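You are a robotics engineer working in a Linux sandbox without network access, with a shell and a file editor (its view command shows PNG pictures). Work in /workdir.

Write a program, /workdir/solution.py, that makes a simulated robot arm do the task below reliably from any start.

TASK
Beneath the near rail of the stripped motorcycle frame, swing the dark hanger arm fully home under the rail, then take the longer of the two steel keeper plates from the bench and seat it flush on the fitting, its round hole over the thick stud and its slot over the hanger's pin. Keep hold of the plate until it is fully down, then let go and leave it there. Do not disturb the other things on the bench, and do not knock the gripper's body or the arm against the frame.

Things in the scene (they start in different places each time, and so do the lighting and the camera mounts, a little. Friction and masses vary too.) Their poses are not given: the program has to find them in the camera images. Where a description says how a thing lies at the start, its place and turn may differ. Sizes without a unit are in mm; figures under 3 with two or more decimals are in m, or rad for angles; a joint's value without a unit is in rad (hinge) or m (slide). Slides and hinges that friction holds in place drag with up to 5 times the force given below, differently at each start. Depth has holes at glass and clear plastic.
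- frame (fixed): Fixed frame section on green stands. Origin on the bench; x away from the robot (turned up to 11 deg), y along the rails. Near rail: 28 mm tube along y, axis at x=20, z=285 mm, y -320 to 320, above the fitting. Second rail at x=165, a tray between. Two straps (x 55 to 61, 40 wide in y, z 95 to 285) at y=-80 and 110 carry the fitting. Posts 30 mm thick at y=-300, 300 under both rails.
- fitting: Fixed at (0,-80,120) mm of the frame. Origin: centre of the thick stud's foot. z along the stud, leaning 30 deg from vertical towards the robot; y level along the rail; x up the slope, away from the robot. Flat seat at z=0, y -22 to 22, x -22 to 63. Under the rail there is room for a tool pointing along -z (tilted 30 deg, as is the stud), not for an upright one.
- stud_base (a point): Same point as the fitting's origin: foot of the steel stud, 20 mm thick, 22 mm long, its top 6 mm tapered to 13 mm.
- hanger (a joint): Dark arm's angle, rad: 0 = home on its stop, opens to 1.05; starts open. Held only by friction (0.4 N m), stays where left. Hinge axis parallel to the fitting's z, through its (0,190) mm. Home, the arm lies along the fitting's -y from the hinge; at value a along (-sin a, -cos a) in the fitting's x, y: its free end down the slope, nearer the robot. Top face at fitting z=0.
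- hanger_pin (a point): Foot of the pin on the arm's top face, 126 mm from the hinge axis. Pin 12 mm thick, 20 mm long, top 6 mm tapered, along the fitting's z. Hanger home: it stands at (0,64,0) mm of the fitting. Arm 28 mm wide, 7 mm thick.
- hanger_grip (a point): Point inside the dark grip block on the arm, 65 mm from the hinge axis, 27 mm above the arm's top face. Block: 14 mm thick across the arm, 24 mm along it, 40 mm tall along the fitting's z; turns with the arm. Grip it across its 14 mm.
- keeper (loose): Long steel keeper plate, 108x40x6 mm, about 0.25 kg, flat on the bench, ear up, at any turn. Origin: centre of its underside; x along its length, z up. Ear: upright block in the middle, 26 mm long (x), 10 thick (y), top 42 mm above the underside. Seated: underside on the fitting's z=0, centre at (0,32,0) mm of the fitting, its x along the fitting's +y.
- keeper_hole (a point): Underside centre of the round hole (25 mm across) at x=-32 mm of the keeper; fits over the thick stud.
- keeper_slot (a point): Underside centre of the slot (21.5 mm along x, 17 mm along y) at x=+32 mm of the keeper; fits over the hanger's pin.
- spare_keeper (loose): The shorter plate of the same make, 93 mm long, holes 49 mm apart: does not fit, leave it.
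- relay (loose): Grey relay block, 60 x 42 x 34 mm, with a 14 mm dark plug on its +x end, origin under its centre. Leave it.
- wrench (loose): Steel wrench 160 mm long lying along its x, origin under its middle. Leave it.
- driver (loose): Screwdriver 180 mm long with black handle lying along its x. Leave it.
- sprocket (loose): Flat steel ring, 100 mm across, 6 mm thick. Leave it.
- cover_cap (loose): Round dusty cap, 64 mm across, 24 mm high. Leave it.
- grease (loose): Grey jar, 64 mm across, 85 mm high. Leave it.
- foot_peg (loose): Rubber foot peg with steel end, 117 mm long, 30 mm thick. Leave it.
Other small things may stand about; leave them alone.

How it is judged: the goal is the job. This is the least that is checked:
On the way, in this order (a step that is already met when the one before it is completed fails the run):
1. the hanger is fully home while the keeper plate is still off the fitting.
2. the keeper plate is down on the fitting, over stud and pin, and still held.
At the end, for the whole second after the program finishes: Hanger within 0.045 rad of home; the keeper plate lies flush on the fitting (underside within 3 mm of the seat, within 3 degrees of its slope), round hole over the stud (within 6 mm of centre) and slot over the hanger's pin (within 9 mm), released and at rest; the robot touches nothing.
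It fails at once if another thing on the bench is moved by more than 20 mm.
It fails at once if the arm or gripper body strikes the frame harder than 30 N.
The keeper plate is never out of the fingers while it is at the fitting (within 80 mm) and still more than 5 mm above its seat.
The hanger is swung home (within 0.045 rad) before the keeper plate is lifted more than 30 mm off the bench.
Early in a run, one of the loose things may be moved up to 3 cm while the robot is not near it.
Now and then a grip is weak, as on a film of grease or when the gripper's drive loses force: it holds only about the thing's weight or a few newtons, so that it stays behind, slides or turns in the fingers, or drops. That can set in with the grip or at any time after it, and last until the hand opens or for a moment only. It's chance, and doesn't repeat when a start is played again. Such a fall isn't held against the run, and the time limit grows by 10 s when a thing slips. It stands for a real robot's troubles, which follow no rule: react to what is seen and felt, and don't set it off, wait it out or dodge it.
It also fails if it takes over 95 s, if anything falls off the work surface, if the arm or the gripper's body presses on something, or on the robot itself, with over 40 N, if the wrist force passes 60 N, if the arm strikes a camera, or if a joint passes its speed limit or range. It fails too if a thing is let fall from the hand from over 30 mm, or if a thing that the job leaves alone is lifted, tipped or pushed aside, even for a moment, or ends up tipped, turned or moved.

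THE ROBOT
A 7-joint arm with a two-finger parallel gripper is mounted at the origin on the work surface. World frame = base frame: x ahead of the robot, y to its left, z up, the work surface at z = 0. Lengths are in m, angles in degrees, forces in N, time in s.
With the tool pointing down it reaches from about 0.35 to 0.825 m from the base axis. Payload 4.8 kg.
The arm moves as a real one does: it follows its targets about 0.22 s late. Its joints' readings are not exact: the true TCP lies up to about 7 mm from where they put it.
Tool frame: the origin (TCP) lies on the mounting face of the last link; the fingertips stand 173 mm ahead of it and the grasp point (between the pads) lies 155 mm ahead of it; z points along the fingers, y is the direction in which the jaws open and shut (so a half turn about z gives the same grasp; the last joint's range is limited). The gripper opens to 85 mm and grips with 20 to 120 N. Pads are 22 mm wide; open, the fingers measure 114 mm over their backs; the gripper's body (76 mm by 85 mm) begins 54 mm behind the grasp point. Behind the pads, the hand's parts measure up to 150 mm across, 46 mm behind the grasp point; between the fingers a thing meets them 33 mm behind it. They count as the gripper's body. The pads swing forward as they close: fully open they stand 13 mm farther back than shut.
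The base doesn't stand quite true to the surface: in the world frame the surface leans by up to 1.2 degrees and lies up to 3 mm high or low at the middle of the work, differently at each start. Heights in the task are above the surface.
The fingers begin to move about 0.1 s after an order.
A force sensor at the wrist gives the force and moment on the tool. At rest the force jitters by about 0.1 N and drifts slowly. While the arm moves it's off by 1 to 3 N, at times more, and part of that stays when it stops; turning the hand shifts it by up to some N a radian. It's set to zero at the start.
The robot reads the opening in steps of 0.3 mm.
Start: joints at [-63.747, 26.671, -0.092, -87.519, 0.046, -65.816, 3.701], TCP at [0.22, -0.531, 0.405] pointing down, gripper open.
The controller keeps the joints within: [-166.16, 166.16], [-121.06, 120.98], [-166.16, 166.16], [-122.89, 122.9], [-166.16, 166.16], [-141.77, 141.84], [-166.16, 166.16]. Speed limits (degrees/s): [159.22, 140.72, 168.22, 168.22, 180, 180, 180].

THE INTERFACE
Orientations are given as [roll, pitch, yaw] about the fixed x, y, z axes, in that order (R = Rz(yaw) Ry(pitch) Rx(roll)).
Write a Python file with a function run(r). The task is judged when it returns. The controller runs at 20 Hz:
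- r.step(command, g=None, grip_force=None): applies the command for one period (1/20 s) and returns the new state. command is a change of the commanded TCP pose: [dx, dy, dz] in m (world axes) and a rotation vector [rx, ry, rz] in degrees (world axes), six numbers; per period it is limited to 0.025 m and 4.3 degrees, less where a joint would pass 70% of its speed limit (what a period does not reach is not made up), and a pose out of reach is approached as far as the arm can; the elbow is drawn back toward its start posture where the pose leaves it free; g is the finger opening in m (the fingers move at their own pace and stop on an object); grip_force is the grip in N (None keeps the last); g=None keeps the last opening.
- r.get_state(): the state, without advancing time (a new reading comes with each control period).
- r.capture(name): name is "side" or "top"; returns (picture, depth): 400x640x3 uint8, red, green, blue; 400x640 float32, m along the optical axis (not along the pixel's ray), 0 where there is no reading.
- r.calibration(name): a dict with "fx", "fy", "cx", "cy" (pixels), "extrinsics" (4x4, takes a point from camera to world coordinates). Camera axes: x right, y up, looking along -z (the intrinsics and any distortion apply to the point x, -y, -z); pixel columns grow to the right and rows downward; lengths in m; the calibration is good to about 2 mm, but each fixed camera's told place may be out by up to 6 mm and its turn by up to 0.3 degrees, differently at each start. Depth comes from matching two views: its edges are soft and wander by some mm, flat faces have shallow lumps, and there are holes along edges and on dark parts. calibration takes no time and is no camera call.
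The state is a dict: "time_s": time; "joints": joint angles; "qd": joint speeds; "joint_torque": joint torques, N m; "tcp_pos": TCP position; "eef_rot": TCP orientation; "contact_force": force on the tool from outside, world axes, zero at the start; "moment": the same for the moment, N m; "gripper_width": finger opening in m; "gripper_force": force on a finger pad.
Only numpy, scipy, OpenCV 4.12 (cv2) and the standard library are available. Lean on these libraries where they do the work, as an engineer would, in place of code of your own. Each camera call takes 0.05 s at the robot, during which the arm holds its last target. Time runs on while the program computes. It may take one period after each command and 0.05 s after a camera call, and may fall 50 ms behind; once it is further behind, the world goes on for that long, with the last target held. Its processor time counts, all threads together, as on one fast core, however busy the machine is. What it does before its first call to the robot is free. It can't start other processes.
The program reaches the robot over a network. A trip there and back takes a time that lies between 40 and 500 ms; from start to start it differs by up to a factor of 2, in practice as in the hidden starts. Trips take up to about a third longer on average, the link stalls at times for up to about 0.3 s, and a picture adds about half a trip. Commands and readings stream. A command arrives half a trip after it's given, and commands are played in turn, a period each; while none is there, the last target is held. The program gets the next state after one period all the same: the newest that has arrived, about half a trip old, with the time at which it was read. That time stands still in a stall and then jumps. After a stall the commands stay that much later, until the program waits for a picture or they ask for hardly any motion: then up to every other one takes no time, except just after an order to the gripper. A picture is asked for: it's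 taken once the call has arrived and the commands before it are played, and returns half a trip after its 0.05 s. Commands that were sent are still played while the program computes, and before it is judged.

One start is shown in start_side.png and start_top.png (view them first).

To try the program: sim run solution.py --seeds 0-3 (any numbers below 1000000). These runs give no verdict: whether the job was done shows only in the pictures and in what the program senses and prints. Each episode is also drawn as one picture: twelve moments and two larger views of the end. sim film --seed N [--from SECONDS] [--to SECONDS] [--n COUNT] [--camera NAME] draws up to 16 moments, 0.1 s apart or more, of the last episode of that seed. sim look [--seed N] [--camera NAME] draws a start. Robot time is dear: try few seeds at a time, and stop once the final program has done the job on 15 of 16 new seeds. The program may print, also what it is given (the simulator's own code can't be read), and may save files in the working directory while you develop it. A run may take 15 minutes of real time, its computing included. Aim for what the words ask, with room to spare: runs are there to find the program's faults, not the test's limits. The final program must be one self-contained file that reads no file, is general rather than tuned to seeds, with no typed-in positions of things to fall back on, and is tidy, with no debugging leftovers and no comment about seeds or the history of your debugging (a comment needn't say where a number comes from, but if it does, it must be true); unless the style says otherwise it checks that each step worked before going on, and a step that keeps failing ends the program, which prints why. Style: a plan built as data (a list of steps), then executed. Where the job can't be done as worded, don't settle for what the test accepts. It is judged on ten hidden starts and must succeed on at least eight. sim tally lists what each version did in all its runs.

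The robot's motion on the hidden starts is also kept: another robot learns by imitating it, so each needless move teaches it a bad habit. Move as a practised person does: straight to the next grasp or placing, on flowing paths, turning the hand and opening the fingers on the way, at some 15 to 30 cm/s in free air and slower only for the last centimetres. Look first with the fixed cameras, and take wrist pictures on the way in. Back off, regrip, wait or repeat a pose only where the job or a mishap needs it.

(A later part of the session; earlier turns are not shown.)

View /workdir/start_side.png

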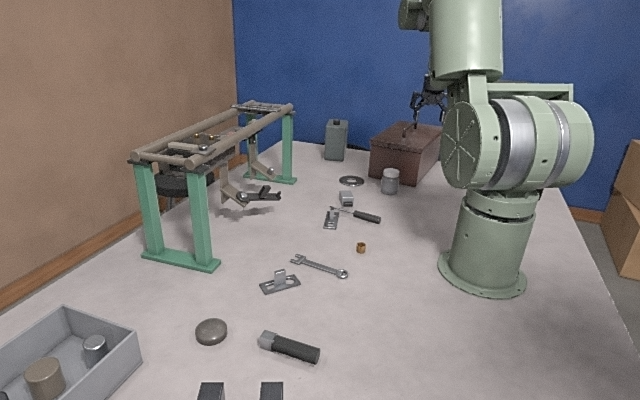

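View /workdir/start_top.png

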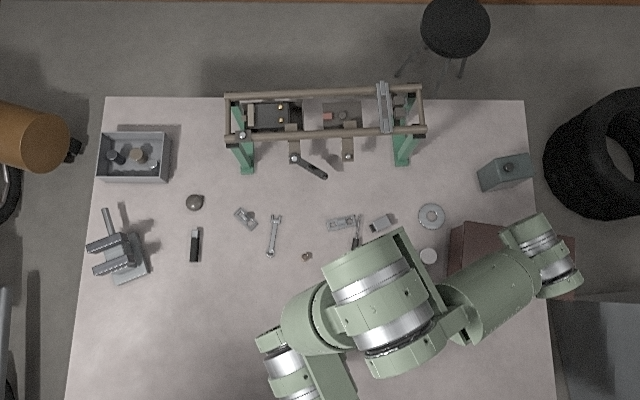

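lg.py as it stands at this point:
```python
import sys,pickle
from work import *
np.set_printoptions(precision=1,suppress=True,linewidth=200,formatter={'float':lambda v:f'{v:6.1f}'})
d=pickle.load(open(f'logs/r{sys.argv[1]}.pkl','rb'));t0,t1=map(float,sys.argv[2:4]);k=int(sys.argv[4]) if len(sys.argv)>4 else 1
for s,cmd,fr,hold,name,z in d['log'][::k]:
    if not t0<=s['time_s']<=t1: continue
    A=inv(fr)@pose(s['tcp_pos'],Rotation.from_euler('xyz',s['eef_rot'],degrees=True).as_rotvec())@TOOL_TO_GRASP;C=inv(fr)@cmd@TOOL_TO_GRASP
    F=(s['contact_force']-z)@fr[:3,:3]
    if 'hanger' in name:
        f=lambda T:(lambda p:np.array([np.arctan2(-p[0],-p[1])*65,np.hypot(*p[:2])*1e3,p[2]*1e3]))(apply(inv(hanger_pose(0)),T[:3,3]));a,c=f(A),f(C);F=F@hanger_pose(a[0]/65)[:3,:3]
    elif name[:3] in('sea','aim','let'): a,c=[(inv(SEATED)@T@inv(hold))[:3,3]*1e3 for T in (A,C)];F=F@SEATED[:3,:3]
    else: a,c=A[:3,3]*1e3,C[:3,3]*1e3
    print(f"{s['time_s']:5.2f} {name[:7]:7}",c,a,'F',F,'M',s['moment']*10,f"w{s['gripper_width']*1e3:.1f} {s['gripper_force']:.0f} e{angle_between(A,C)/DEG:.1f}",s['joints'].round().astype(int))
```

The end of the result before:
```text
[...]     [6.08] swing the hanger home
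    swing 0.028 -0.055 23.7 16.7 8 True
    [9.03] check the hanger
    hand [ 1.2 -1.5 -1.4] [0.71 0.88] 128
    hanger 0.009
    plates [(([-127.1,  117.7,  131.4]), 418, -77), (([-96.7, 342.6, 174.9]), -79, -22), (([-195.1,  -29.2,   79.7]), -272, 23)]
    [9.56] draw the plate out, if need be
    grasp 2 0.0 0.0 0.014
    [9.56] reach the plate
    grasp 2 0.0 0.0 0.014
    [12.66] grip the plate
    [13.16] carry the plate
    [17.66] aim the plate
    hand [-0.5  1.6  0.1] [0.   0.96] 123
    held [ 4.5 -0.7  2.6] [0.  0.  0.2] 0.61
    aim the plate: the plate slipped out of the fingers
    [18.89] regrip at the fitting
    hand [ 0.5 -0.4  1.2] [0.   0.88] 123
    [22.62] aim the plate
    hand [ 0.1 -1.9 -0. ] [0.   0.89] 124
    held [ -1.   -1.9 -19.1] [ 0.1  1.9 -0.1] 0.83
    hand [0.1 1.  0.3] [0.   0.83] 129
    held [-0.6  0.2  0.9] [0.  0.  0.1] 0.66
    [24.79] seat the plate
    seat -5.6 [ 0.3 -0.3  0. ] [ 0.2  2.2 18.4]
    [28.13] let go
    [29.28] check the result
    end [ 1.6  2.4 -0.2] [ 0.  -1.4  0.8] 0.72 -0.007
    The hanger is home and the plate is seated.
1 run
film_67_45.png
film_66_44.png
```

```bash
cd /workdir && python3 lg.py 44 15 28.6 2; python3 lg.py 45 17.6 28.5 3; sim film --seed 44 --from 17 --to 32 --n 16 --camera side
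```

View /workdir/pics/film_66_44.png

```text
15.12 seat th [   2.6    1.2   38.8] [   0.7   -2.7   39.8] F [  -0.2    0.2    0.2] M [  -0.9    6.0   -0.3] w9.5 22 e0.3 [ -4  31 -14 -98  40 -28  34]
15.22 seat th [   2.5    1.2   38.6] [   1.0   -2.3   40.3] F [  -0.2    0.4    0.6] M [  -1.0    6.1   -0.3] w9.5 22 e0.3 [ -4  31 -14 -98  40 -28  34]
15.33 seat th [   2.2    1.0   37.5] [   1.7   -0.4   39.7] F [  -0.2    0.3    0.2] M [  -0.9    6.4   -0.3] w9.9 10 e0.2 [ -4  31 -13 -98  40 -28  34]
15.43 seat th [   1.4    0.7   34.9] [   2.0    0.4   38.8] F [   0.2    0.3    0.1] M [  -0.9    6.4   -0.2] w9.9 9 e0.1 [ -5  31 -13 -98  40 -28  34]
15.53 seat th [   0.6    0.3   31.6] [   1.8    0.3   37.6] F [   0.1    0.1    0.1] M [  -0.9    6.3   -0.2] w9.9 9 e0.2 [ -5  31 -12 -98  39 -28  35]
15.62 seat th [   0.1    0.1   28.9] [   1.0   -0.5   36.3] F [  -0.0    0.4    0.4] M [  -0.9    6.4   -0.3] w9.9 9 e0.2 [ -6  31 -12 -99  39 -27  35]
15.72 seat th [   0.0    0.0   27.1] [   0.0   -2.0   34.8] F [   0.3    0.4    0.3] M [  -1.0    6.3   -0.2] w9.9 9 e0.3 [ -6  31 -11 -99  38 -27  35]
15.82 seat th [  -0.0    0.1   24.9] [  -0.6   -3.2   33.3] F [  -0.4    0.6    0.8] M [  -1.0    5.9   -0.4] w9.9 9 e0.4 [ -6  31 -10 -99  38 -27  35]
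15.93 seat th [   0.0    0.3   23.9] [  -0.9   -3.0   31.0] F [  -0.4    0.2    0.5] M [  -0.9    6.1   -0.4] w9.9 9 e0.3 [ -7  31 -10 -99  38 -26  36]
16.03 seat th [   0.1    0.5   23.9] [  -0.6   -1.5   27.6] F [  -0.5    0.5    0.1] M [  -0.9    6.2   -0.4] w9.9 9 e0.2 [ -7  31  -9 -99  37 -26  36]
16.13 seat th [   0.1    0.6   22.2] [  -0.3    0.1   25.1] F [  -0.4    0.7    0.2] M [  -0.8    6.4   -0.2] w9.9 9 e0.1 [ -8  31  -9 -99  37 -26  36]
16.23 seat th [   0.1    0.6   20.8] [  -0.4    0.7   23.8] F [  -0.1    0.0    2.8] M [  -1.1    5.9   -0.5] w9.9 9 e0.1 [ -8  31  -8 -99  36 -26  37]
16.33 seat th [   0.2    0.6   19.4] [  -0.3    1.2   22.4] F [  -0.0    2.9    3.2] M [  -1.9   12.2   -1.3] w9.9 10 e0.1 [ -8  31  -8 -99  36 -25  37]
16.43 seat th [   0.2    0.5   18.0] [  -0.0    1.5   21.3] F [   2.7    5.2    8.1] M [   1.3   17.5    0.3] w9.9 11 e0.1 [ -8  31  -7 -99  36 -25  37]
16.53 seat th [   0.3    0.9   17.1] [   0.5    1.9   19.9] F [   6.3    8.0   14.0] M [   5.6   24.1    2.5] w9.9 15 e0.2 [ -9  31  -7 -99  35 -25  38]
16.62 seat th [   0.6    1.2   19.9] [   1.1    2.1   18.8] F [  11.1    7.3   23.9] M [  12.1   23.5    6.4] w9.9 17 e0.2 [  -9   31   -6 -100   35  -25   38]
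16.73 seat th [   0.9    1.4   19.9] [   1.7    2.5   17.6] F [  10.1    2.5   18.0] M [  13.4   14.4    7.5] w9.9 12 e0.3 [  -9   31   -6 -100   35  -25   38]
16.82 seat th [   1.2    1.6   19.9] [   2.0    3.1   16.8] F [  10.3   -4.0   18.1] M [  14.8    0.1    9.5] w9.9 11 e0.3 [ -10   31   -6 -100   34  -24   38]
16.93 seat th [   1.6    1.5   19.9] [   2.1    3.2   16.8] F [   6.8   -4.1   10.1] M [  10.3   -0.7    6.9] w9.9 10 e0.3 [ -10   31   -5 -100   34  -24   39]
17.02 seat th [   2.0    1.3   19.7] [   2.2    3.3   17.1] F [   4.5   -3.7    4.9] M [   7.2   -1.0    5.2] w9.9 9 e0.3 [ -10   31   -5 -100   34  -24   39]
17.12 seat th [   2.3    1.1   18.7] [   2.2    3.3   17.3] F [   3.3   -3.0    2.9] M [   4.9    0.2    3.9] w9.9 9 e0.3 [ -10   31   -5 -100   33  -24   39]
17.23 seat th [   2.6    0.8   17.3] [   2.0    3.1   17.8] F [   2.1    0.3    1.1] M [   2.2    6.1    1.8] w9.9 8 e0.2 [ -10   31   -4 -100   33  -24   40]
17.33 seat th [   2.6    0.8   15.9] [   1.9    2.4   18.1] F [   1.2    2.7    1.9] M [   0.9   11.6    0.3] w9.9 9 e0.2 [ -10   30   -4 -101   33  -24   40]
17.43 seat th [   2.6    0.8   14.5] [   2.0    2.0   17.7] F [   2.7    5.8    8.6] M [   1.0   19.2   -0.1] w9.9 12 e0.1 [ -11   30   -4 -101   32  -23   40]
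17.52 seat th [   2.7    1.2   13.5] [   2.3    1.9   17.0] F [   4.9    8.7   13.6] M [   3.1   25.0    0.8] w9.9 15 e0.1 [ -11   30   -3 -101   32  -23   40]
17.62 seat th [   2.9    1.6   17.0] [   2.6    1.9   16.2] F [   8.4    8.8   21.5] M [   7.6   26.9    3.3] w9.9 18 e0.1 [ -11   30   -3 -101   32  -23   41]
17.73 seat th [   3.2    1.9   17.0] [   3.1    2.2   15.4] F [   8.3    5.2   17.7] M [   9.0   18.8    4.4] w9.9 15 e0.2 [ -11   30   -3 -101   31  -23   41]
17.82 seat th [   3.3    2.0   17.4] [   3.1    2.5   15.5] F [   4.7    3.3    7.0] M [   5.5   13.2    3.1] w9.9 10 e0.2 [ -11   30   -2 -101   31  -23   41]
17.93 seat th [   3.3    2.0   21.5] [   3.0    2.6   16.4] F [   1.7    1.9    1.1] M [   1.5    9.9    0.9] w9.9 9 e0.1 [ -12   30   -2 -101   31  -23   41]
18.02 seat th [   3.3    2.0   27.5] [   2.7    2.4   17.7] F [   0.1    0.1   -0.1] M [  -0.7    6.4   -0.2] w9.9 8 e0.1 [ -12   30   -2 -101   31  -23   41]
18.12 seat th [   3.3    2.0   33.5] [   1.7    1.7   20.9] F [   0.3    0.3   -0.4] M [  -0.9    6.4   -0.2] w9.9 8 e0.2 [ -12   30   -2 -102   30  -23   42]
18.23 seat th [   3.3    2.0   38.4] [   1.2    0.7   26.6] F [  -0.1    0.5    0.0] M [  -0.9    6.3   -0.4] w9.9 8 e0.3 [ -12   29   -2 -102   30  -23   42]
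18.32 seat th [   3.3    2.0   39.6] [   2.2    0.2   32.3] F [  -0.3    0.4    0.4] M [  -0.8    6.4   -0.2] w9.5 22 e0.3 [ -12   28   -2 -102   30  -23   42]
18.43 seat th [   3.3    2.0   39.6] [   2.2   -0.7   37.8] F [   0.4    0.8    0.5] M [  -0.8    6.3   -0.2] w9.5 22 e0.4 [ -12   27   -2 -102   29  -24   43]
18.52 seat th [   3.3    2.0   39.6] [   1.5   -0.7   40.7] F [  -0.1    0.5    0.8] M [  -0.9    6.1   -0.3] w9.5 22 e0.4 [ -12   27   -2 -102   29  -24   43]
18.63 seat th [   3.3    2.0   39.6] [   1.9    0.4   40.8] F [   0.1    0.6    0.3] M [  -0.9    6.4   -0.2] w9.5 22 e0.3 [ -12   27   -2 -103   29  -24   43]
18.73 carry t [ -38.3  -48.0  180.9] [ -37.8  -48.7  181.8] F [  -0.5   -0.1    0.1] M [  -0.8    6.3   -0.3] w9.5 22 e0.1 [ -12   27   -2 -103   29  -24   43]
18.83 carry t [ -38.7  -48.0  182.2] [ -38.3  -48.4  181.0] F [  -0.5   -0.1    0.2] M [  -0.8    6.2   -0.2] w9.5 22 e0.1 [ -12   27   -1 -103   28  -24   43]
18.93 carry t [ -40.5  -48.0  186.7] [ -38.7  -48.3  180.4] F [  -0.1   -0.1   -0.3] M [  -0.8    6.3   -0.3] w9.5 22 e0.1 [ -13   27   -1 -103   28  -24   43]
19.02 carry t [ -44.8  -48.0  195.8] [ -39.5  -48.2  181.1] F [  -0.3    0.0   -0.6] M [  -0.9    6.3   -0.3] w9.5 22 e0.2 [ -13   27   -1 -103   28  -24   44]
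19.13 carry t [ -51.6  -48.0  208.8] [ -41.5  -47.2  185.2] F [   0.2   -0.1   -0.6] M [  -1.1    6.5   -0.3] w9.5 22 e0.3 [ -13   26   -1 -103   28  -25   44]
19.23 carry t [ -59.5  -47.9  222.5] [ -44.6  -46.1  193.8] F [  -0.0    0.9   -1.1] M [  -0.4    6.1    0.1] w9.5 22 e0.4 [ -13   25   -1 -103   27  -25   44]
19.32 carry t [ -65.3  -47.9  232.3] [ -50.3  -48.1  205.6] F [   0.1   -0.6   -0.5] M [  -0.9    6.3   -0.3] w9.5 22 e1.7 [ -13   24   -2 -103   27  -26   45]
19.43 carry t [ -67.6  -47.8  235.7] [ -57.7  -50.8  221.6] F [  -0.5   -1.1    0.5] M [  -1.3    6.4   -0.6] w9.5 22 e4.3 [ -13   22   -2 -104   26  -28   45]
19.43 carry t [ -67.9  -47.8  235.3] [ -57.7  -50.8  221.6] F [  -0.5   -1.1    0.5] M [  -1.3    6.4   -0.6] w9.5 22 e8.4 [ -13   22   -2 -104   26  -28   45]
19.62 carry t [ -67.7  -47.7  234.2] [ -64.8  -49.5  238.8] F [  -0.6    0.1    0.3] M [  -1.0    6.1   -0.4] w9.5 22 e8.8 [ -13   20   -2 -104   25  -29   42]
19.73 carry t [ -67.6  -47.6  233.0] [ -66.4  -48.0  238.4] F [  -0.9    0.8   -0.7] M [  -0.7    6.8   -0.1] w9.5 22 e11.3 [ -13   20   -2 -105   25  -29   41]
19.82 carry t [ -67.4  -47.5  231.9] [ -67.2  -47.5  236.7] F [  -0.6    0.3   -0.2] M [  -1.0    6.1   -0.2] w9.5 22 e13.4 [ -13   20   -1 -105   24  -29   39]
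19.93 carry t [ -67.3  -47.5  230.7] [ -68.5  -46.7  233.9] F [  -0.1   -0.1    0.1] M [  -0.9    6.1   -0.2] w9.5 22 e14.5 [ -14   20   -1 -105   24  -29   36]
20.02 carry t [ -67.1  -47.4  229.6] [ -69.9  -45.5  230.8] F [  -1.7    0.3   -0.3] M [  -0.7    6.7    0.1] w9.5 22 e15.1 [ -15   20    0 -105   23  -29   33]
20.12 carry t [ -67.0  -47.3  228.4] [ -69.9  -45.4  229.0] F [  -1.0    0.6   -0.1] M [  -1.0    6.1   -0.1] w9.5 22 e15.3 [ -15   20    1 -106   23  -29   29]
20.23 carry t [ -66.8  -47.2  227.3] [ -69.8  -45.4  228.0] F [  -0.9    0.5   -0.3] M [  -0.9    6.1    0.0] w9.5 22 e15.4 [ -16   19    2 -106   22  -28   26]
20.32 carry t [ -66.7  -47.2  226.1] [ -69.6  -45.3  227.2] F [  -1.3    0.2   -0.5] M [  -0.9    6.1    0.1] w9.5 22 e15.5 [ -17   19    3 -106   22  -28   22]
20.42 carry t [ -66.5  -47.1  225.0] [ -69.5  -45.3  226.3] F [  -0.9    0.7   -0.1] M [  -1.0    6.1    0.1] w9.5 22 e15.8 [ -17   19    4 -107   21  -28   19]
20.52 carry t [ -66.4  -47.0  223.8] [ -69.3  -45.2  225.1] F [  -1.5    1.0    0.1] M [  -1.0    6.1    0.3] w9.5 22 e15.5 [ -18   19    5 -107   21  -27   14]
20.62 carry t [ -66.2  -46.9  222.7] [ -69.2  -45.1  223.9] F [  -1.4    1.1   -0.7] M [  -1.0    6.2    0.3] w9.5 22 e15.5 [ -19   19    6 -107   20  -27   11]
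20.73 carry t [ -66.1  -46.8  221.5] [ -69.0  -45.0  222.6] F [  -2.1    0.5   -0.8] M [  -1.1    6.1    0.3] w9.5 22 e15.2 [ -20   19    6 -108   20  -27    6]
20.82 carry t [ -65.9  -46.8  220.4] [ -68.9  -45.0  221.5] F [  -1.6    0.9   -0.3] M [  -1.0    6.1    0.4] w9.5 22 e15.5 [ -20   19    7 -108   20  -27    3]
20.93 carry t [ -65.8  -46.7  219.2] [ -68.7  -44.9  220.4] F [  -1.8    0.5   -0.0] M [  -1.1    6.2    0.5] w9.5 22 e15.5 [ -21   19    8 -108   19  -26   -1]
21.03 carry t [ -65.6  -46.6  218.1] [ -68.6  -44.8  219.2] F [  -1.6    0.2   -1.0] M [  -1.0    6.2    0.5] w9.5 22 e15.2 [ -21   19    9 -109   19  -26   -5]
21.13 carry t [ -65.5  -46.5  216.9] [ -68.4  -44.7  218.0] F [  -2.5    1.0   -0.5] M [  -1.1    6.3    0.6] w9.5 22 e15.2 [ -22   19    9 -109   18  -26   -9]
21.23 carry t [ -65.3  -46.5  215.8] [ -68.3  -44.6  217.0] F [  -2.4    0.9   -0.5] M [  -1.1    6.3    0.6] w9.5 22 e15.5 [ -22   19   10 -109   18  -25  -13]
21.32 carry t [ -65.2  -46.4  214.6] [ -68.2  -44.5  215.8] F [  -2.5    0.9   -1.3] M [  -1.2    6.3    0.7] w9.5 22 e15.5 [ -23   19   11 -109   18  -25  -16]
21.43 carry t [ -65.0  -46.3  213.5] [ -68.0  -44.5  214.6] F [  -2.9    0.7   -1.1] M [  -1.2    6.3    0.7] w9.5 22 e15.2 [ -23   19   11 -110   17  -25  -21]
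21.53 carry t [ -64.9  -46.2  212.3] [ -67.9  -44.4  213.4] F [  -2.7    0.9   -1.0] M [  -1.2    6.3    0.8] w9.5 22 e15.2 [ -24   19   12 -110   17  -25  -25]
21.62 carry t [ -64.7  -46.2  211.2] [ -67.7  -44.3  212.3] F [  -3.0    1.1   -0.8] M [  -1.3    6.3    0.9] w9.5 22 e15.5 [ -24   19   13 -110   16  -24  -28]
21.73 carry t [ -64.6  -46.1  210.0] [ -67.6  -44.2  211.1] F [  -2.8    0.3   -1.0] M [  -1.4    6.3    0.8] w9.5 22 e15.2 [ -25   19   13 -110   16  -24  -32]
21.83 carry t [ -64.4  -46.0  208.9] [ -67.4  -44.1  210.0] F [  -2.9    0.3   -1.6] M [  -1.3    6.4    0.9] w9.5 22 e15.2 [ -25   19   14 -111   16  -24  -36]
21.93 carry t [ -64.3  -45.9  207.7] [ -67.3  -44.0  208.8] F [  -3.5    0.6   -1.3] M [  -1.3    6.4    0.9] w9.5 22 e15.2 [ -26   19   14 -111   15  -24  -40]
22.02 carry t [ -64.1  -45.9  206.6] [ -67.2  -44.0  207.9] F [  -3.9    0.3   -1.5] M [  -1.4    6.5    1.0] w9.5 22 e15.5 [ -26   19   15 -111   15  -23  -44]
22.12 carry t [ -64.0  -45.8  205.4] [ -67.0  -43.9  206.8] F [  -3.4   -0.1   -1.6] M [  -1.5    6.4    1.0] w9.5 22 e15.5 [ -27   19   16 -111   15  -23  -47]
22.23 carry t [ -63.8  -45.7  204.3] [ -66.8  -43.8  205.9] F [  -3.6    0.2   -1.6] M [  -1.4    6.5    1.0] w9.5 22 e15.5 [ -27   19   16 -112   14  -23  -51]
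22.32 carry t [ -63.7  -45.6  203.1] [ -66.7  -43.8  205.0] F [  -3.7   -0.3   -1.9] M [  -1.5    6.5    1.1] w9.5 22 e15.9 [ -27   19   17 -112   14  -23  -55]
22.32 carry t [ -63.5  -45.6  202.0] [ -66.7  -43.8  205.0] F [  -3.7   -0.3   -1.9] M [  -1.5    6.5    1.1] w9.5 22 e20.1 [ -27   19   17 -112   14  -23  -55]
22.32 carry t [ -63.4  -45.5  200.8] [ -66.7  -43.8  205.0] F [  -3.7   -0.3   -1.9] M [  -1.5    6.5    1.1] w9.5 22 e24.3 [ -27   19   17 -112   14  -23  -55]
22.62 carry t [ -63.2  -45.4  199.7] [ -66.1  -43.7  202.3] F [  -3.7   -0.3   -1.9] M [  -1.6    6.5    1.1] w9.5 22 e15.7 [ -28   19   18 -112   13  -22  -67]
22.73 carry t [ -63.1  -45.3  198.5] [ -66.0  -43.6  201.6] F [  -3.0   -0.5   -1.8] M [  -1.6    6.6    1.0] w9.5 22 e16.3 [ -29   19   19 -113   13  -22  -70]
22.82 carry t [ -62.9  -45.3  197.3] [ -65.8  -43.8  201.1] F [  -4.2   -0.2   -1.9] M [  -1.6    6.6    1.0] w9.5 22 e17.2 [ -29   19   19 -113   12  -22  -73]
22.93 carry t [ -62.8  -45.2  196.2] [ -65.5  -43.7  200.4] F [  -4.0   -1.3   -1.9] M [  -1.5    6.7    1.1] w9.5 22 e17.3 [ -29   19   19 -113   12  -21  -77]
23.02 carry t [ -62.6  -45.1  195.0] [ -65.3  -43.7  199.8] F [  -3.4   -1.0   -2.0] M [  -1.6    6.7    1.0] w9.5 22 e17.7 [ -30   19   20 -113   12  -21  -80]
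23.13 carry t [ -62.5  -45.0  193.9] [ -65.1  -43.7  199.0] F [  -3.9   -1.0   -1.7] M [  -1.5    6.8    1.0] w9.5 22 e17.5 [ -30   19   20 -113   11  -21  -84]
23.23 carry t [ -62.3  -45.0  192.7] [ -64.9  -43.7  198.4] F [  -3.6   -1.9   -1.7] M [  -1.6    6.7    1.0] w9.5 22 e17.5 [ -30   19   21 -114   11  -21  -88]
23.32 carry t [ -62.2  -44.9  191.6] [ -64.7  -43.8  197.8] F [  -3.8   -2.2   -1.5] M [  -1.6    6.7    1.0] w9.5 22 e17.8 [ -31   19   21 -114   11  -20  -92]
23.43 carry t [ -62.0  -44.8  190.4] [ -64.4  -43.8  197.1] F [  -4.0   -1.9   -1.6] M [  -1.6    6.7    0.9] w9.5 22 e17.8 [ -31   19   21 -114   10  -20  -96]
23.52 carry t [ -61.0  -44.7  189.2] [ -64.3  -43.7  196.0] F [  -3.7   -1.9   -0.8] M [  -1.5    6.8    1.0] w9.5 22 e17.4 [ -31   19   22 -114   10  -20  -99]
23.62 carry t [ -57.4  -44.7  187.5] [ -64.2  -43.6  194.7] F [  -3.9   -1.9   -1.3] M [  -1.6    6.8    0.9] w9.5 22 e15.7 [ -32   19   22 -114    9  -20 -103]
23.73 carry t [ -50.7  -44.7  185.5] [ -64.1  -43.6  193.3] F [  -4.1   -2.0   -2.3] M [  -1.6    6.8    0.8] w9.5 22 e12.2 [ -32   19   23 -115    9  -20 -107]
23.82 carry t [ -43.0  -44.7  183.4] [ -63.8  -43.5  192.2] F [  -4.0   -2.1   -2.0] M [  -1.6    6.8    0.7] w9.5 22 e8.6 [ -32   19   23 -115    9  -19 -111]
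23.93 carry t [ -37.3  -44.7  181.9] [ -63.0  -43.7  190.9] F [  -3.3   -2.2   -1.2] M [  -1.5    6.4    0.9] w9.5 22 e5.2 [ -32   19   23 -115    8  -19 -114]
24.02 carry t [ -34.8  -44.7  181.2] [ -62.9  -42.9  187.2] F [  -4.4   -2.0   -1.9] M [  -1.7    7.6    0.8] w9.5 22 e2.9 [ -32   19   23 -115    8  -19 -116]
24.12 carry t [ -34.4  -44.7  181.1] [ -58.2  -42.4  184.3] F [  -3.8   -1.6   -1.7] M [  -1.5    7.4    0.8] w9.5 22 e1.5 [ -31   20   23 -114    7  -19 -117]
24.23 carry t [ -34.4  -44.7  181.1] [ -48.0  -44.3  183.1] F [  -3.2   -2.8   -1.2] M [  -1.9    6.3    0.6] w9.5 22 e0.7 [ -30   21   21 -113    7  -19 -117]
24.32 carry t [ -34.4  -44.7  181.1] [ -41.1  -44.3  181.1] F [  -2.9   -1.7   -1.7] M [  -1.6    6.3    0.7] w9.5 22 e0.4 [ -29   22   21 -112    7  -19 -117]
24.43 carry t [ -34.4  -44.7  181.1] [ -37.3  -43.9  179.1] F [  -3.3   -1.6   -2.1] M [  -1.4    6.8    0.7] w9.5 22 e0.4 [ -28   23   20 -111    7  -19 -118]
25.12 seat th [   1.8   -2.3   37.9] [   1.8   -3.0   38.6] F [   0.3    0.4   -0.4] M [  -1.6    6.8    0.7] w9.5 22 e0.1 [ -26   23   17 -110   10  -19 -120]
< truncated lines 96-97 >
...-120]
25.43 seat th [   0.1   -1.0   34.3] [   1.4   -2.7   38.3] F [   0.0    0.2    0.2] M [  -1.6    6.8    0.7] w9.9 9 e0.1 [ -26   23   17 -109   10  -19 -120]
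25.52 seat th [  -1.2    0.1   31.3] [   0.9   -2.6   37.5] F [   0.4    0.5   -0.1] M [  -1.6    6.6    0.7] w9.9 9 e0.2 [ -25   23   17 -109   11  -19 -121]
25.63 seat th [  -2.1    0.7   28.6] [   0.5   -1.1   35.2] F [   0.3    0.1   -0.0] M [  -1.6    6.7    0.6] w9.9 9 e0.2 [ -25   24   16 -109   11  -19 -121]
25.73 seat th [  -2.4    0.9   26.6] [   0.2    0.8   32.5] F [   0.5    0.4    0.1] M [  -1.6    6.8    0.7] w9.9 9 e0.3 [ -25   24   16 -109   11  -19 -122]
25.82 seat th [  -2.5    0.9   24.9] [  -0.3    2.2   29.8] F [   0.0    0.5   -0.2] M [  -1.8    6.9    0.7] w9.9 9 e0.4 [ -25   25   16 -109   12  -19 -122]
25.93 seat th [  -2.6    0.9   22.9] [  -1.3    2.2   27.2] F [   0.5    0.2    0.3] M [  -1.8    6.9    0.6] w9.9 9 e0.3 [ -25   25   15 -109   12  -19 -122]
26.02 seat th [  -2.7    0.8   21.2] [  -1.8    1.6   25.6] F [  -0.1    0.0    0.1] M [  -1.7    6.8    0.7] w9.9 9 e0.2 [ -24   25   15 -108   12  -19 -123]
26.12 seat th [  -2.7    0.8   19.8] [  -2.1    0.9   24.3] F [   0.1    0.3    0.3] M [  -1.7    6.7    0.8] w9.9 9 e0.1 [ -24   25   15 -108   13  -19 -123]
26.23 seat th [  -2.7    0.8   18.4] [  -2.4    0.4   22.5] F [  -0.2    0.3    0.0] M [  -1.7    6.7    0.7] w9.9 9 e0.1 [ -24   26   14 -108   13  -19 -123]
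26.32 seat th [  -2.7    0.8   17.0] [  -2.5    0.3   21.1] F [  -0.1    0.1    0.1] M [  -1.7    6.9    0.7] w9.9 9 e0.1 [ -24   26   14 -108   13  -19 -124]
26.43 seat th [  -2.7    0.8   15.6] [  -2.5    0.4   19.4] F [   0.3    0.3    0.2] M [  -1.6    6.9    0.7] w9.9 9 e0.1 [ -23   26   14 -108   14  -19 -124]
26.53 seat th [  -2.7    0.8   14.2] [  -2.6    0.5   17.9] F [   0.3    0.4   -0.1] M [  -1.7    6.8    0.7] w9.9 9 e0.1 [ -23   26   14 -107   14  -18 -124]
26.62 seat th [  -2.7    0.9   12.7] [  -2.6    0.5   16.7] F [   0.1    0.1    0.1] M [  -1.7    6.8    0.7] w9.9 9 e0.1 [ -23   27   13 -107   14  -18 -124]
26.73 seat th [  -2.7    0.9   10.7] [  -2.6    0.5   15.3] F [   0.1    0.2    0.3] M [  -1.6    6.9    0.7] w9.9 9 e0.1 [ -23   27   13 -107   14  -18 -125]
26.82 seat th [  -2.7    0.9    8.3] [  -2.7    0.4   13.8] F [   0.2    0.2   -0.0] M [  -1.6    6.9    0.7] w9.9 9 e0.1 [ -23   27   13 -107   15  -18 -125]
26.93 seat th [  -2.7    1.0    5.9] [  -2.7    0.3   11.7] F [   0.2    0.2    0.1] M [  -1.6    6.8    0.6] w9.9 9 e0.1 [ -22   27   13 -107   15  -18 -125]
27.02 seat th [  -2.6    1.0    3.5] [  -2.7    0.4    9.6] F [   0.2    0.2   -0.5] M [  -1.7    6.8    0.7] w9.9 9 e0.1 [ -22   28   12 -107   15  -18 -125]
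27.12 seat th [  -2.6    1.0    1.3] [  -2.6    0.6    7.1] F [   0.3    0.4   -0.1] M [  -1.6    6.8    0.6] w9.9 9 e0.1 [ -22   28   12 -106   15  -18 -125]
27.23 seat th [  -2.6    1.1   -0.1] [  -2.5    0.8    4.6] F [   0.6    0.6    1.3] M [  -1.6    6.9    0.8] w9.9 9 e0.1 [ -22   28   12 -106   15  -18 -126]
27.33 seat th [  -2.6    1.1   -1.0] [  -2.5    0.9    2.3] F [   0.9    0.3    4.0] M [  -1.9    7.2    0.4] w9.9 10 e0.1 [ -22   29   12 -106   16  -18 -126]
27.43 seat th [  -2.6    1.1   -1.7] [  -2.2    1.1    0.9] F [   3.9    0.0    6.4] M [   3.0    8.4    3.6] w9.9 10 e0.1 [ -21   29   12 -106   16  -18 -126]
27.52 seat th [  -2.6    1.1   -2.3] [  -2.0    0.9    0.1] F [   6.8    2.6   33.2] M [   7.5   15.7    6.5] w9.9 15 e0.1 [ -21   29   12 -106   16  -18 -126]
27.62 let go  [  -2.6    1.1    0.3] [  -2.1    0.9   -0.2] F [   8.7    4.7   32.9] M [  10.3   19.6    8.5] w9.9 15 e0.1 [ -21   29   11 -106   16  -18 -126]
27.73 let go  [  -2.6    1.1    0.3] [  -2.6    0.3   -0.1] F [   0.1   -1.3    2.9] M [  -1.3    3.8    0.6] w20.7 0 e0.1 [ -21   29   11 -106   16  -18 -127]
27.82 let go  [  -2.6    1.1    0.3] [  -3.1   -0.1    0.1] F [  -0.1   -0.0   -0.3] M [  -1.2    3.9    0.8] w33.3 0 e0.1 [ -21   29   11 -106   17  -18 -127]
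27.93 let go  [  -2.6    1.1    1.0] [  -3.4   -0.1    0.3] F [   0.2   -0.3   -0.2] M [  -1.0    3.9    0.7] w34.0 0 e0.1 [ -21   29   11 -106   17  -18 -127]
28.02 let go  [  -2.6    1.1    5.4] [  -3.5   -0.2    0.5] F [   0.1   -0.2   -0.3] M [  -1.1    3.9    0.7] w34.0 0 e0.2 [ -21   29   11 -105   17  -18 -127]
28.13 let go  [  -2.6    1.1   15.0] [  -2.9    1.3    0.7] F [  -0.2   -0.1   -0.5] M [  -1.1    3.9    0.7] w34.0 0 e0.1 [ -21   29   11 -105   17  -18 -127]
28.22 let go  [  -2.6    1.6   28.7] [  -2.4    2.5    2.4] F [  -0.1    0.3   -0.8] M [  -1.1    4.1    0.7] w34.0 0 e0.3 [ -21   29   11 -105   17  -18 -127]
28.32 let go  [  -2.7    4.0   44.4] [  -2.5   -0.2   10.7] F [  -0.5   -0.3   -0.7] M [  -1.2    3.6    0.6] w34.0 0 e0.2 [ -21   28   10 -106   18  -19 -128]
28.43 let go  [  -2.7    8.3   60.4] [  -1.4   -2.8   24.4] F [   0.0   -0.2   -0.4] M [  -1.1    3.6    0.8] w34.0 0 e0.3 [ -21   26   10 -106   18  -20 -128]
28.52 let go  [  -2.7   12.1   72.1] [  -0.6   -1.0   41.2] F [  -0.4   -0.1   -1.6] M [  -1.0    3.8    0.8] w34.0 0 e0.4 [ -21   24   10 -107   19  -21 -129]
17.61 carry t [ -35.3  -48.0  181.2] [ -37.7  -46.9  183.5] F [   3.0   -0.6   -1.0] M [  -0.7    5.6   -0.4] w9.5 21 e0.1 [  31   32  -34 -105   47  -24   50]
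18.14 aim the [   1.8    0.4   38.5] [   1.4   -2.1   39.9] F [  -1.1   -3.3   -2.3] M [  -0.6    5.4   -0.3] w9.5 21 e0.2 [  29   31  -31 -105   44  -22   53]
18.29 aim the [   1.8    0.4   38.5] [   1.2   -0.8   39.1] F [  -1.5   -4.3   -0.6] M [  -0.6    2.7   -0.6] w13.9 0 e0.1 [  29   31  -31 -105   43  -22   53]
18.44 aim the [   1.8    0.4   38.5] [   1.5    0.3   38.3] F [  -0.8   -4.1    0.1] M [  -0.3    2.9   -0.3] w13.9 0 e0.1 [  29   31  -30 -105   42  -22   54]
18.59 aim the [   1.8    0.4   38.5] [   1.4   -0.1   39.0] F [  -0.8   -4.3   -0.1] M [  -0.3    3.0   -0.3] w13.9 0 e0.1 [  28   30  -29 -106   41  -21   55]
18.74 aim the [   1.8    0.4   38.5] [   1.3   -0.7   39.6] F [  -0.8   -4.1   -0.2] M [  -0.4    2.9   -0.3] w13.9 0 e0.1 [  28   30  -28 -106   40  -21   56]
18.89 aim the [   1.8    0.4   38.5] [   1.3   -0.2   39.3] F [  -0.8   -4.0   -0.2] M [  -0.3    3.0   -0.3] w4.4 0 e0.1 [  27   29  -27 -106   39  -21   57]
19.04 regrip  [ -35.8  -46.5  181.3] [ -35.9  -46.9  181.7] F [   3.7   -0.8    1.9] M [  -0.3    2.9   -0.3] w0.0 0 e0.1 [  27   29  -26 -107   38  -20   57]
19.20 regrip  [ -35.8  -46.5  181.3] [ -35.8  -46.9  181.8] F [   3.6   -0.7    2.1] M [  -0.4    2.9   -0.3] w18.4 0 e0.1 [  26   29  -26 -107   37  -20   58]
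19.82 regrip  [ -35.3  -46.9  182.5] [ -35.3  -47.4  183.3] F [   0.1    0.1    0.0] M [  -0.3    2.9   -0.3] w34.0 0 e0.1 [  25   28  -24 -108   34  -19   60]
19.96 regrip  [ -34.5  -47.1  181.3] [ -35.2  -47.4  183.1] F [   0.1   -0.0   -0.0] M [  -0.3    2.9   -0.3] w34.0 0 e0.3 [  25   28  -24 -108   34  -19   60]
20.11 regrip  [ -30.9  -47.8  175.3] [ -34.8  -47.2  181.7] F [  -0.2    0.2    0.0] M [  -0.4    2.9   -0.3] w34.0 0 e0.9 [  24   28  -23 -108   34  -19   60]
20.25 regrip  [ -26.2  -48.3  167.6] [ -32.5  -47.3  178.7] F [  -0.5    0.1    0.4] M [  -0.4    2.9   -0.2] w34.0 0 e0.9 [  23   28  -21 -108   34  -19   60]
20.41 regrip  [ -23.0  -48.2  162.0] [ -27.9  -49.3  173.8] F [   0.5   -0.0   -0.2] M [  -0.5    2.9   -0.4] w34.0 0 e0.6 [  20   28  -19 -108   34  -18   59]
20.56 regrip  [ -21.7  -48.1  159.7] [ -23.7  -49.9  170.0] F [   0.1   -0.3    0.1] M [  -0.5    2.8   -0.4] w34.0 0 e0.4 [  18   28  -17 -108   34  -18   58]
20.58 regrip  [ -21.6  -48.1  159.6] [ -23.3  -49.8  169.1] F [   0.3   -0.2    0.4] M [  -0.6    2.7   -0.4] w34.0 0 e0.4 [  18   28  -17 -108   34  -17   58]
20.86 regrip  [ -21.6  -48.1  159.6] [ -22.3  -47.7  159.9] F [   0.0    0.1   -0.4] M [  -0.6    3.0   -0.2] w34.0 0 e0.2 [  17   29  -16 -108   34  -17   58]
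21.02 regrip  [ -21.6  -48.1  161.1] [ -22.0  -48.2  159.3] F [   0.1   -0.1    0.1] M [  -0.5    2.9   -0.3] w34.0 0 e0.1 [  17   29  -15 -108   34  -17   59]
21.16 regrip  [ -21.6  -48.1  161.1] [ -22.3  -48.2  158.1] F [   0.2   -0.0    0.1] M [  -0.5    2.9   -0.3] w34.0 0 e0.2 [  17   29  -15 -108   33  -17   59]
21.31 regrip  [ -21.6  -48.1  161.1] [ -22.5  -48.5  158.4] F [  -7.1    1.4    0.7] M [  -0.3   12.1    0.9] w18.4 2 e0.3 [  17   29  -15 -108   32  -17   60]
21.46 regrip  [ -21.6  -48.1  161.1] [ -22.4  -48.4  160.3] F [  -3.6   -1.3   -5.5] M [  -4.7   14.7   -1.5] w9.9 12 e0.2 [  16   28  -15 -109   32  -16   60]
21.62 regrip  [ -21.8  -48.1  161.4] [ -22.6  -48.5  161.1] F [  -5.5   -1.0   -7.1] M [  -5.3   20.2   -1.2] w9.9 14 e0.1 [  16   28  -14 -109   31  -16   61]
21.76 regrip  [ -25.4  -48.1  167.6] [ -22.5  -48.5  161.1] F [  -6.3   -0.9   -4.3] M [  -4.6   19.6   -0.9] w9.9 15 e0.1 [  16   28  -14 -109   31  -16   61]
21.91 regrip  [ -29.9  -48.1  175.4] [ -22.7  -48.5  161.1] F [  -4.4   -1.0   -6.2] M [  -4.8   17.6   -1.1] w9.9 13 e0.2 [  16   28  -14 -109   30  -16   62]
21.99 regrip  [ -33.4  -48.1  181.5] [ -23.2  -48.8  162.0] F [  -4.7   -0.2   -6.4] M [  -2.5   18.4    0.3] w9.9 13 e0.2 [  16   28  -14 -109   30  -16   62]
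22.21 regrip  [ -33.6  -48.1  181.8] [ -26.7  -49.7  170.0] F [  -8.7    0.5   -8.9] M [  -3.6   28.3    0.6] w9.9 20 e0.2 [  16   27  -14 -110   29  -17   63]
22.36 regrip  [ -33.6  -48.1  181.8] [ -28.9  -50.3  178.8] F [  -3.8    0.2   -2.2] M [  -1.3   12.4   -1.6] w9.5 20 e0.5 [  17   26  -15 -110   28  -17   64]
22.52 regrip  [ -33.6  -48.1  181.8] [ -30.1  -49.7  183.9] F [  -0.2    0.2   -2.1] M [  -0.9    5.3   -0.3] w9.5 20 e0.5 [  17   25  -15 -110   28  -17   64]
23.21 aim the [  -1.4   -3.8   18.7] [  -0.1   -4.2   19.3] F [  -0.0    1.2   -1.8] M [  -0.9    5.2   -0.3] w9.5 20 e0.1 [  17   25  -14 -110   27  -18   65]
23.36 aim the [  -1.1   -2.9   23.1] [  -0.6   -4.2   19.5] F [  -0.0    1.3   -1.7] M [  -0.9    5.2   -0.3] w9.5 20 e0.1 [  17   25  -14 -110   27  -18   65]
23.51 aim the [  -0.4   -1.2   31.9] [  -1.3   -3.1   20.9] F [   0.2    1.1   -2.4] M [  -1.0    5.3   -0.3] w9.5 20 e0.3 [  17   25  -14 -110   26  -18   65]
23.67 aim the [  -0.0   -0.0   37.8] [  -0.4   -1.5   27.6] F [   0.6    0.5   -2.6] M [  -0.8    5.4   -0.2] w9.5 20 e0.3 [  17   24  -14 -111   26  -18   66]
23.81 aim the [  -0.0   -0.0   38.0] [  -1.8   -2.5   35.9] F [  -0.2    1.3   -1.6] M [  -1.2    5.3   -0.4] w9.5 20 e0.3 [  17   22  -15 -111   26  -18   66]
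23.96 aim the [  -0.0   -0.0   38.0] [  -1.6   -2.8   39.5] F [  -0.1    0.8   -1.7] M [  -0.8    5.2   -0.3] w9.5 20 e0.3 [  17   22  -15 -111   25  -19   66]
24.11 aim the [  -0.0   -0.0   38.0] [  -1.5   -1.5   39.4] F [  -0.1    1.3   -1.9] M [  -1.1    5.3   -0.4] w9.5 20 e0.2 [  17   22  -15 -112   25  -19   66]
24.27 aim the [  -0.0   -0.0   38.0] [  -2.0   -0.6   39.4] F [  -0.1    1.0   -1.9] M [  -1.0    5.3   -0.3] w9.5 20 e0.2 [  17   22  -15 -112   25  -19   66]
24.83 seat th [   0.3   -0.0   39.1] [   0.9    0.6   39.4] F [  -0.1   -0.0   -0.1] M [  -1.1    5.3   -0.4] w9.5 20 e0.2 [  17   22  -14 -112   25  -19   67]
24.98 seat th [   0.3   -0.0   38.5] [   0.2    0.6   39.4] F [   0.1    0.4    0.2] M [  -1.1    5.3   -0.3] w9.5 20 e0.2 [  17   22  -14 -112   25  -19   67]
25.12 seat th [   0.2   -0.0   35.0] [   0.3    0.8   39.1] F [   0.1    0.1    0.2] M [  -1.1    5.3   -0.3] w9.9 9 e0.2 [  17   22  -14 -112   25  -19   67]
25.28 seat th [   0.0   -0.0   30.1] [   0.0   -1.2   38.3] F [   0.1    0.1    0.6] M [  -1.0    5.3   -0.4] w9.9 9 e0.1 [  17   22  -14 -112   25  -18   67]
25.43 seat th [   0.0   -0.0   27.1] [  -0.5   -2.3   35.3] F [   0.1    0.2    0.9] M [  -1.0    5.0   -0.4] w9.9 9 e0.2 [  16   22  -13 -112   25  -18   67]
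25.57 seat th [   0.0    0.2   23.9] [  -1.2   -0.3   30.2] F [  -0.0    0.2   -0.0] M [  -1.1    5.2   -0.4] w9.9 9 e0.3 [  16   23  -13 -112   25  -18   66]
25.73 seat th [   0.2    0.2   21.5] [  -0.9    1.0   25.6] F [  -0.1    0.3   -0.1] M [  -1.0    5.3   -0.4] w9.9 9 e0.2 [  15   23  -12 -112   25  -17   66]
25.88 seat th [   0.2    0.1   19.4] [  -0.6    0.6   23.2] F [   0.1    0.2    0.1] M [  -1.0    5.3   -0.3] w9.9 9 e0.1 [  15   23  -12 -112   25  -17   66]
26.03 seat th [   0.3    0.1   17.3] [  -0.4    0.1   21.4] F [   0.1    0.2    0.1] M [  -1.2    5.2   -0.3] w9.9 9 e0.1 [  15   24  -12 -112   25  -17   66]
26.18 seat th [   0.3    0.1   15.2] [  -0.3    0.2   19.3] F [   0.1    0.1    0.0] M [  -1.1    5.2   -0.4] w9.9 9 e0.1 [  14   24  -11 -112   25  -16   66]
26.33 seat th [   0.3    0.0   12.8] [  -0.2    0.5   16.8] F [  -0.1    0.2    0.7] M [  -1.1    5.1   -0.4] w9.9 9 e0.1 [  14   24  -11 -112   25  -16   66]
26.48 seat th [   0.4    0.0    9.3] [  -0.2    0.7   14.5] F [  -0.2   -0.0    0.7] M [  -1.1    5.2   -0.4] w9.9 9 e0.1 [  14   24  -11 -112   25  -16   66]
26.63 seat th [   0.4   -0.1    5.7] [  -0.2    0.9   11.6] F [  -0.2    0.5    0.1] M [  -1.0    5.2   -0.5] w9.9 9 e0.1 [  14   24  -10 -112   25  -16   66]
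26.78 seat th [   0.4   -0.1    2.3] [  -0.1    1.6    8.0] F [  -0.5   -0.5    0.5] M [  -2.1    4.4   -0.9] w9.9 9 e0.2 [  13   25  -10 -112   25  -15   66]
26.93 seat th [   0.4   -0.3    0.3] [  -0.3    2.4    4.3] F [  -1.2   -1.2    0.5] M [  -3.1    2.2   -1.3] w9.9 7 e0.2 [  13   25  -10 -112   25  -15   66]
27.08 seat th [   0.4   -0.5   -0.8] [  -0.2    2.1    1.7] F [  -0.5    0.3    0.3] M [  -1.8    5.0   -0.8] w9.9 6 e0.2 [  13   25   -9 -112   25  -15   66]
27.23 seat th [   0.5   -0.7   -1.9] [   0.2    0.2    0.3] F [  -0.1    0.1    0.5] M [  -1.4    5.1   -0.5] w9.9 6 e0.1 [  12   26   -9 -112   25  -15   66]
27.38 seat th [   0.4   -0.7   -2.9] [   0.3   -0.6   -0.6] F [  -0.8    0.6    0.6] M [  -2.8    6.1   -1.4] w9.9 6 e0.1 [  12   26   -9 -111   25  -14   66]
27.53 seat th [   0.4   -0.6   -4.0] [   0.4   -0.8   -1.7] F [  -1.4    0.8    0.4] M [  -3.9    6.7   -2.0] w9.9 7 e0.2 [  12   26   -9 -111   25  -14   66]
27.68 seat th [   0.4   -0.6   -5.0] [   0.2   -0.9   -2.9] F [  -0.7    0.5    0.5] M [  -2.5    6.1   -1.1] w9.9 6 e0.1 [  12   26   -8 -111   25  -14   66]
27.83 seat th [   0.3   -0.5   -6.1] [   0.1   -1.0   -3.9] F [  -0.9    0.6    0.7] M [  -2.5    6.2   -1.2] w9.9 6 e0.1 [  12   26   -8 -111   25  -14   66]
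27.98 seat th [   0.3   -0.4   -7.1] [  -0.0   -1.2   -4.9] F [  -1.0    0.7    0.7] M [  -2.6    6.2   -1.3] w9.9 6 e0.1 [  12   26   -8 -111   25  -14   66]
28.13 seat th [   0.3   -0.3   -8.2] [  -0.1   -1.4   -5.8] F [   0.4    0.3   22.0] M [   1.5    6.5    1.0] w9.9 9 e0.1 [  12   26   -8 -111   25  -14   66]
28.28 let go  [   0.3   -0.3   -5.6] [  -0.2   -1.7   -6.3] F [   0.1   -1.5    2.1] M [  -0.4    2.5   -0.3] w12.2 0 e0.1 [  11   26   -8 -111   25  -14   66]
28.43 let go  [   0.3   -0.3   -5.6] [  -0.5   -2.0   -6.3] F [   0.0    0.1   -0.1] M [  -0.6    2.9   -0.4] w33.3 0 e0.1 [  11   26   -8 -111   24  -14   66]
picture: /workdir/pics/part_2_44.png
```

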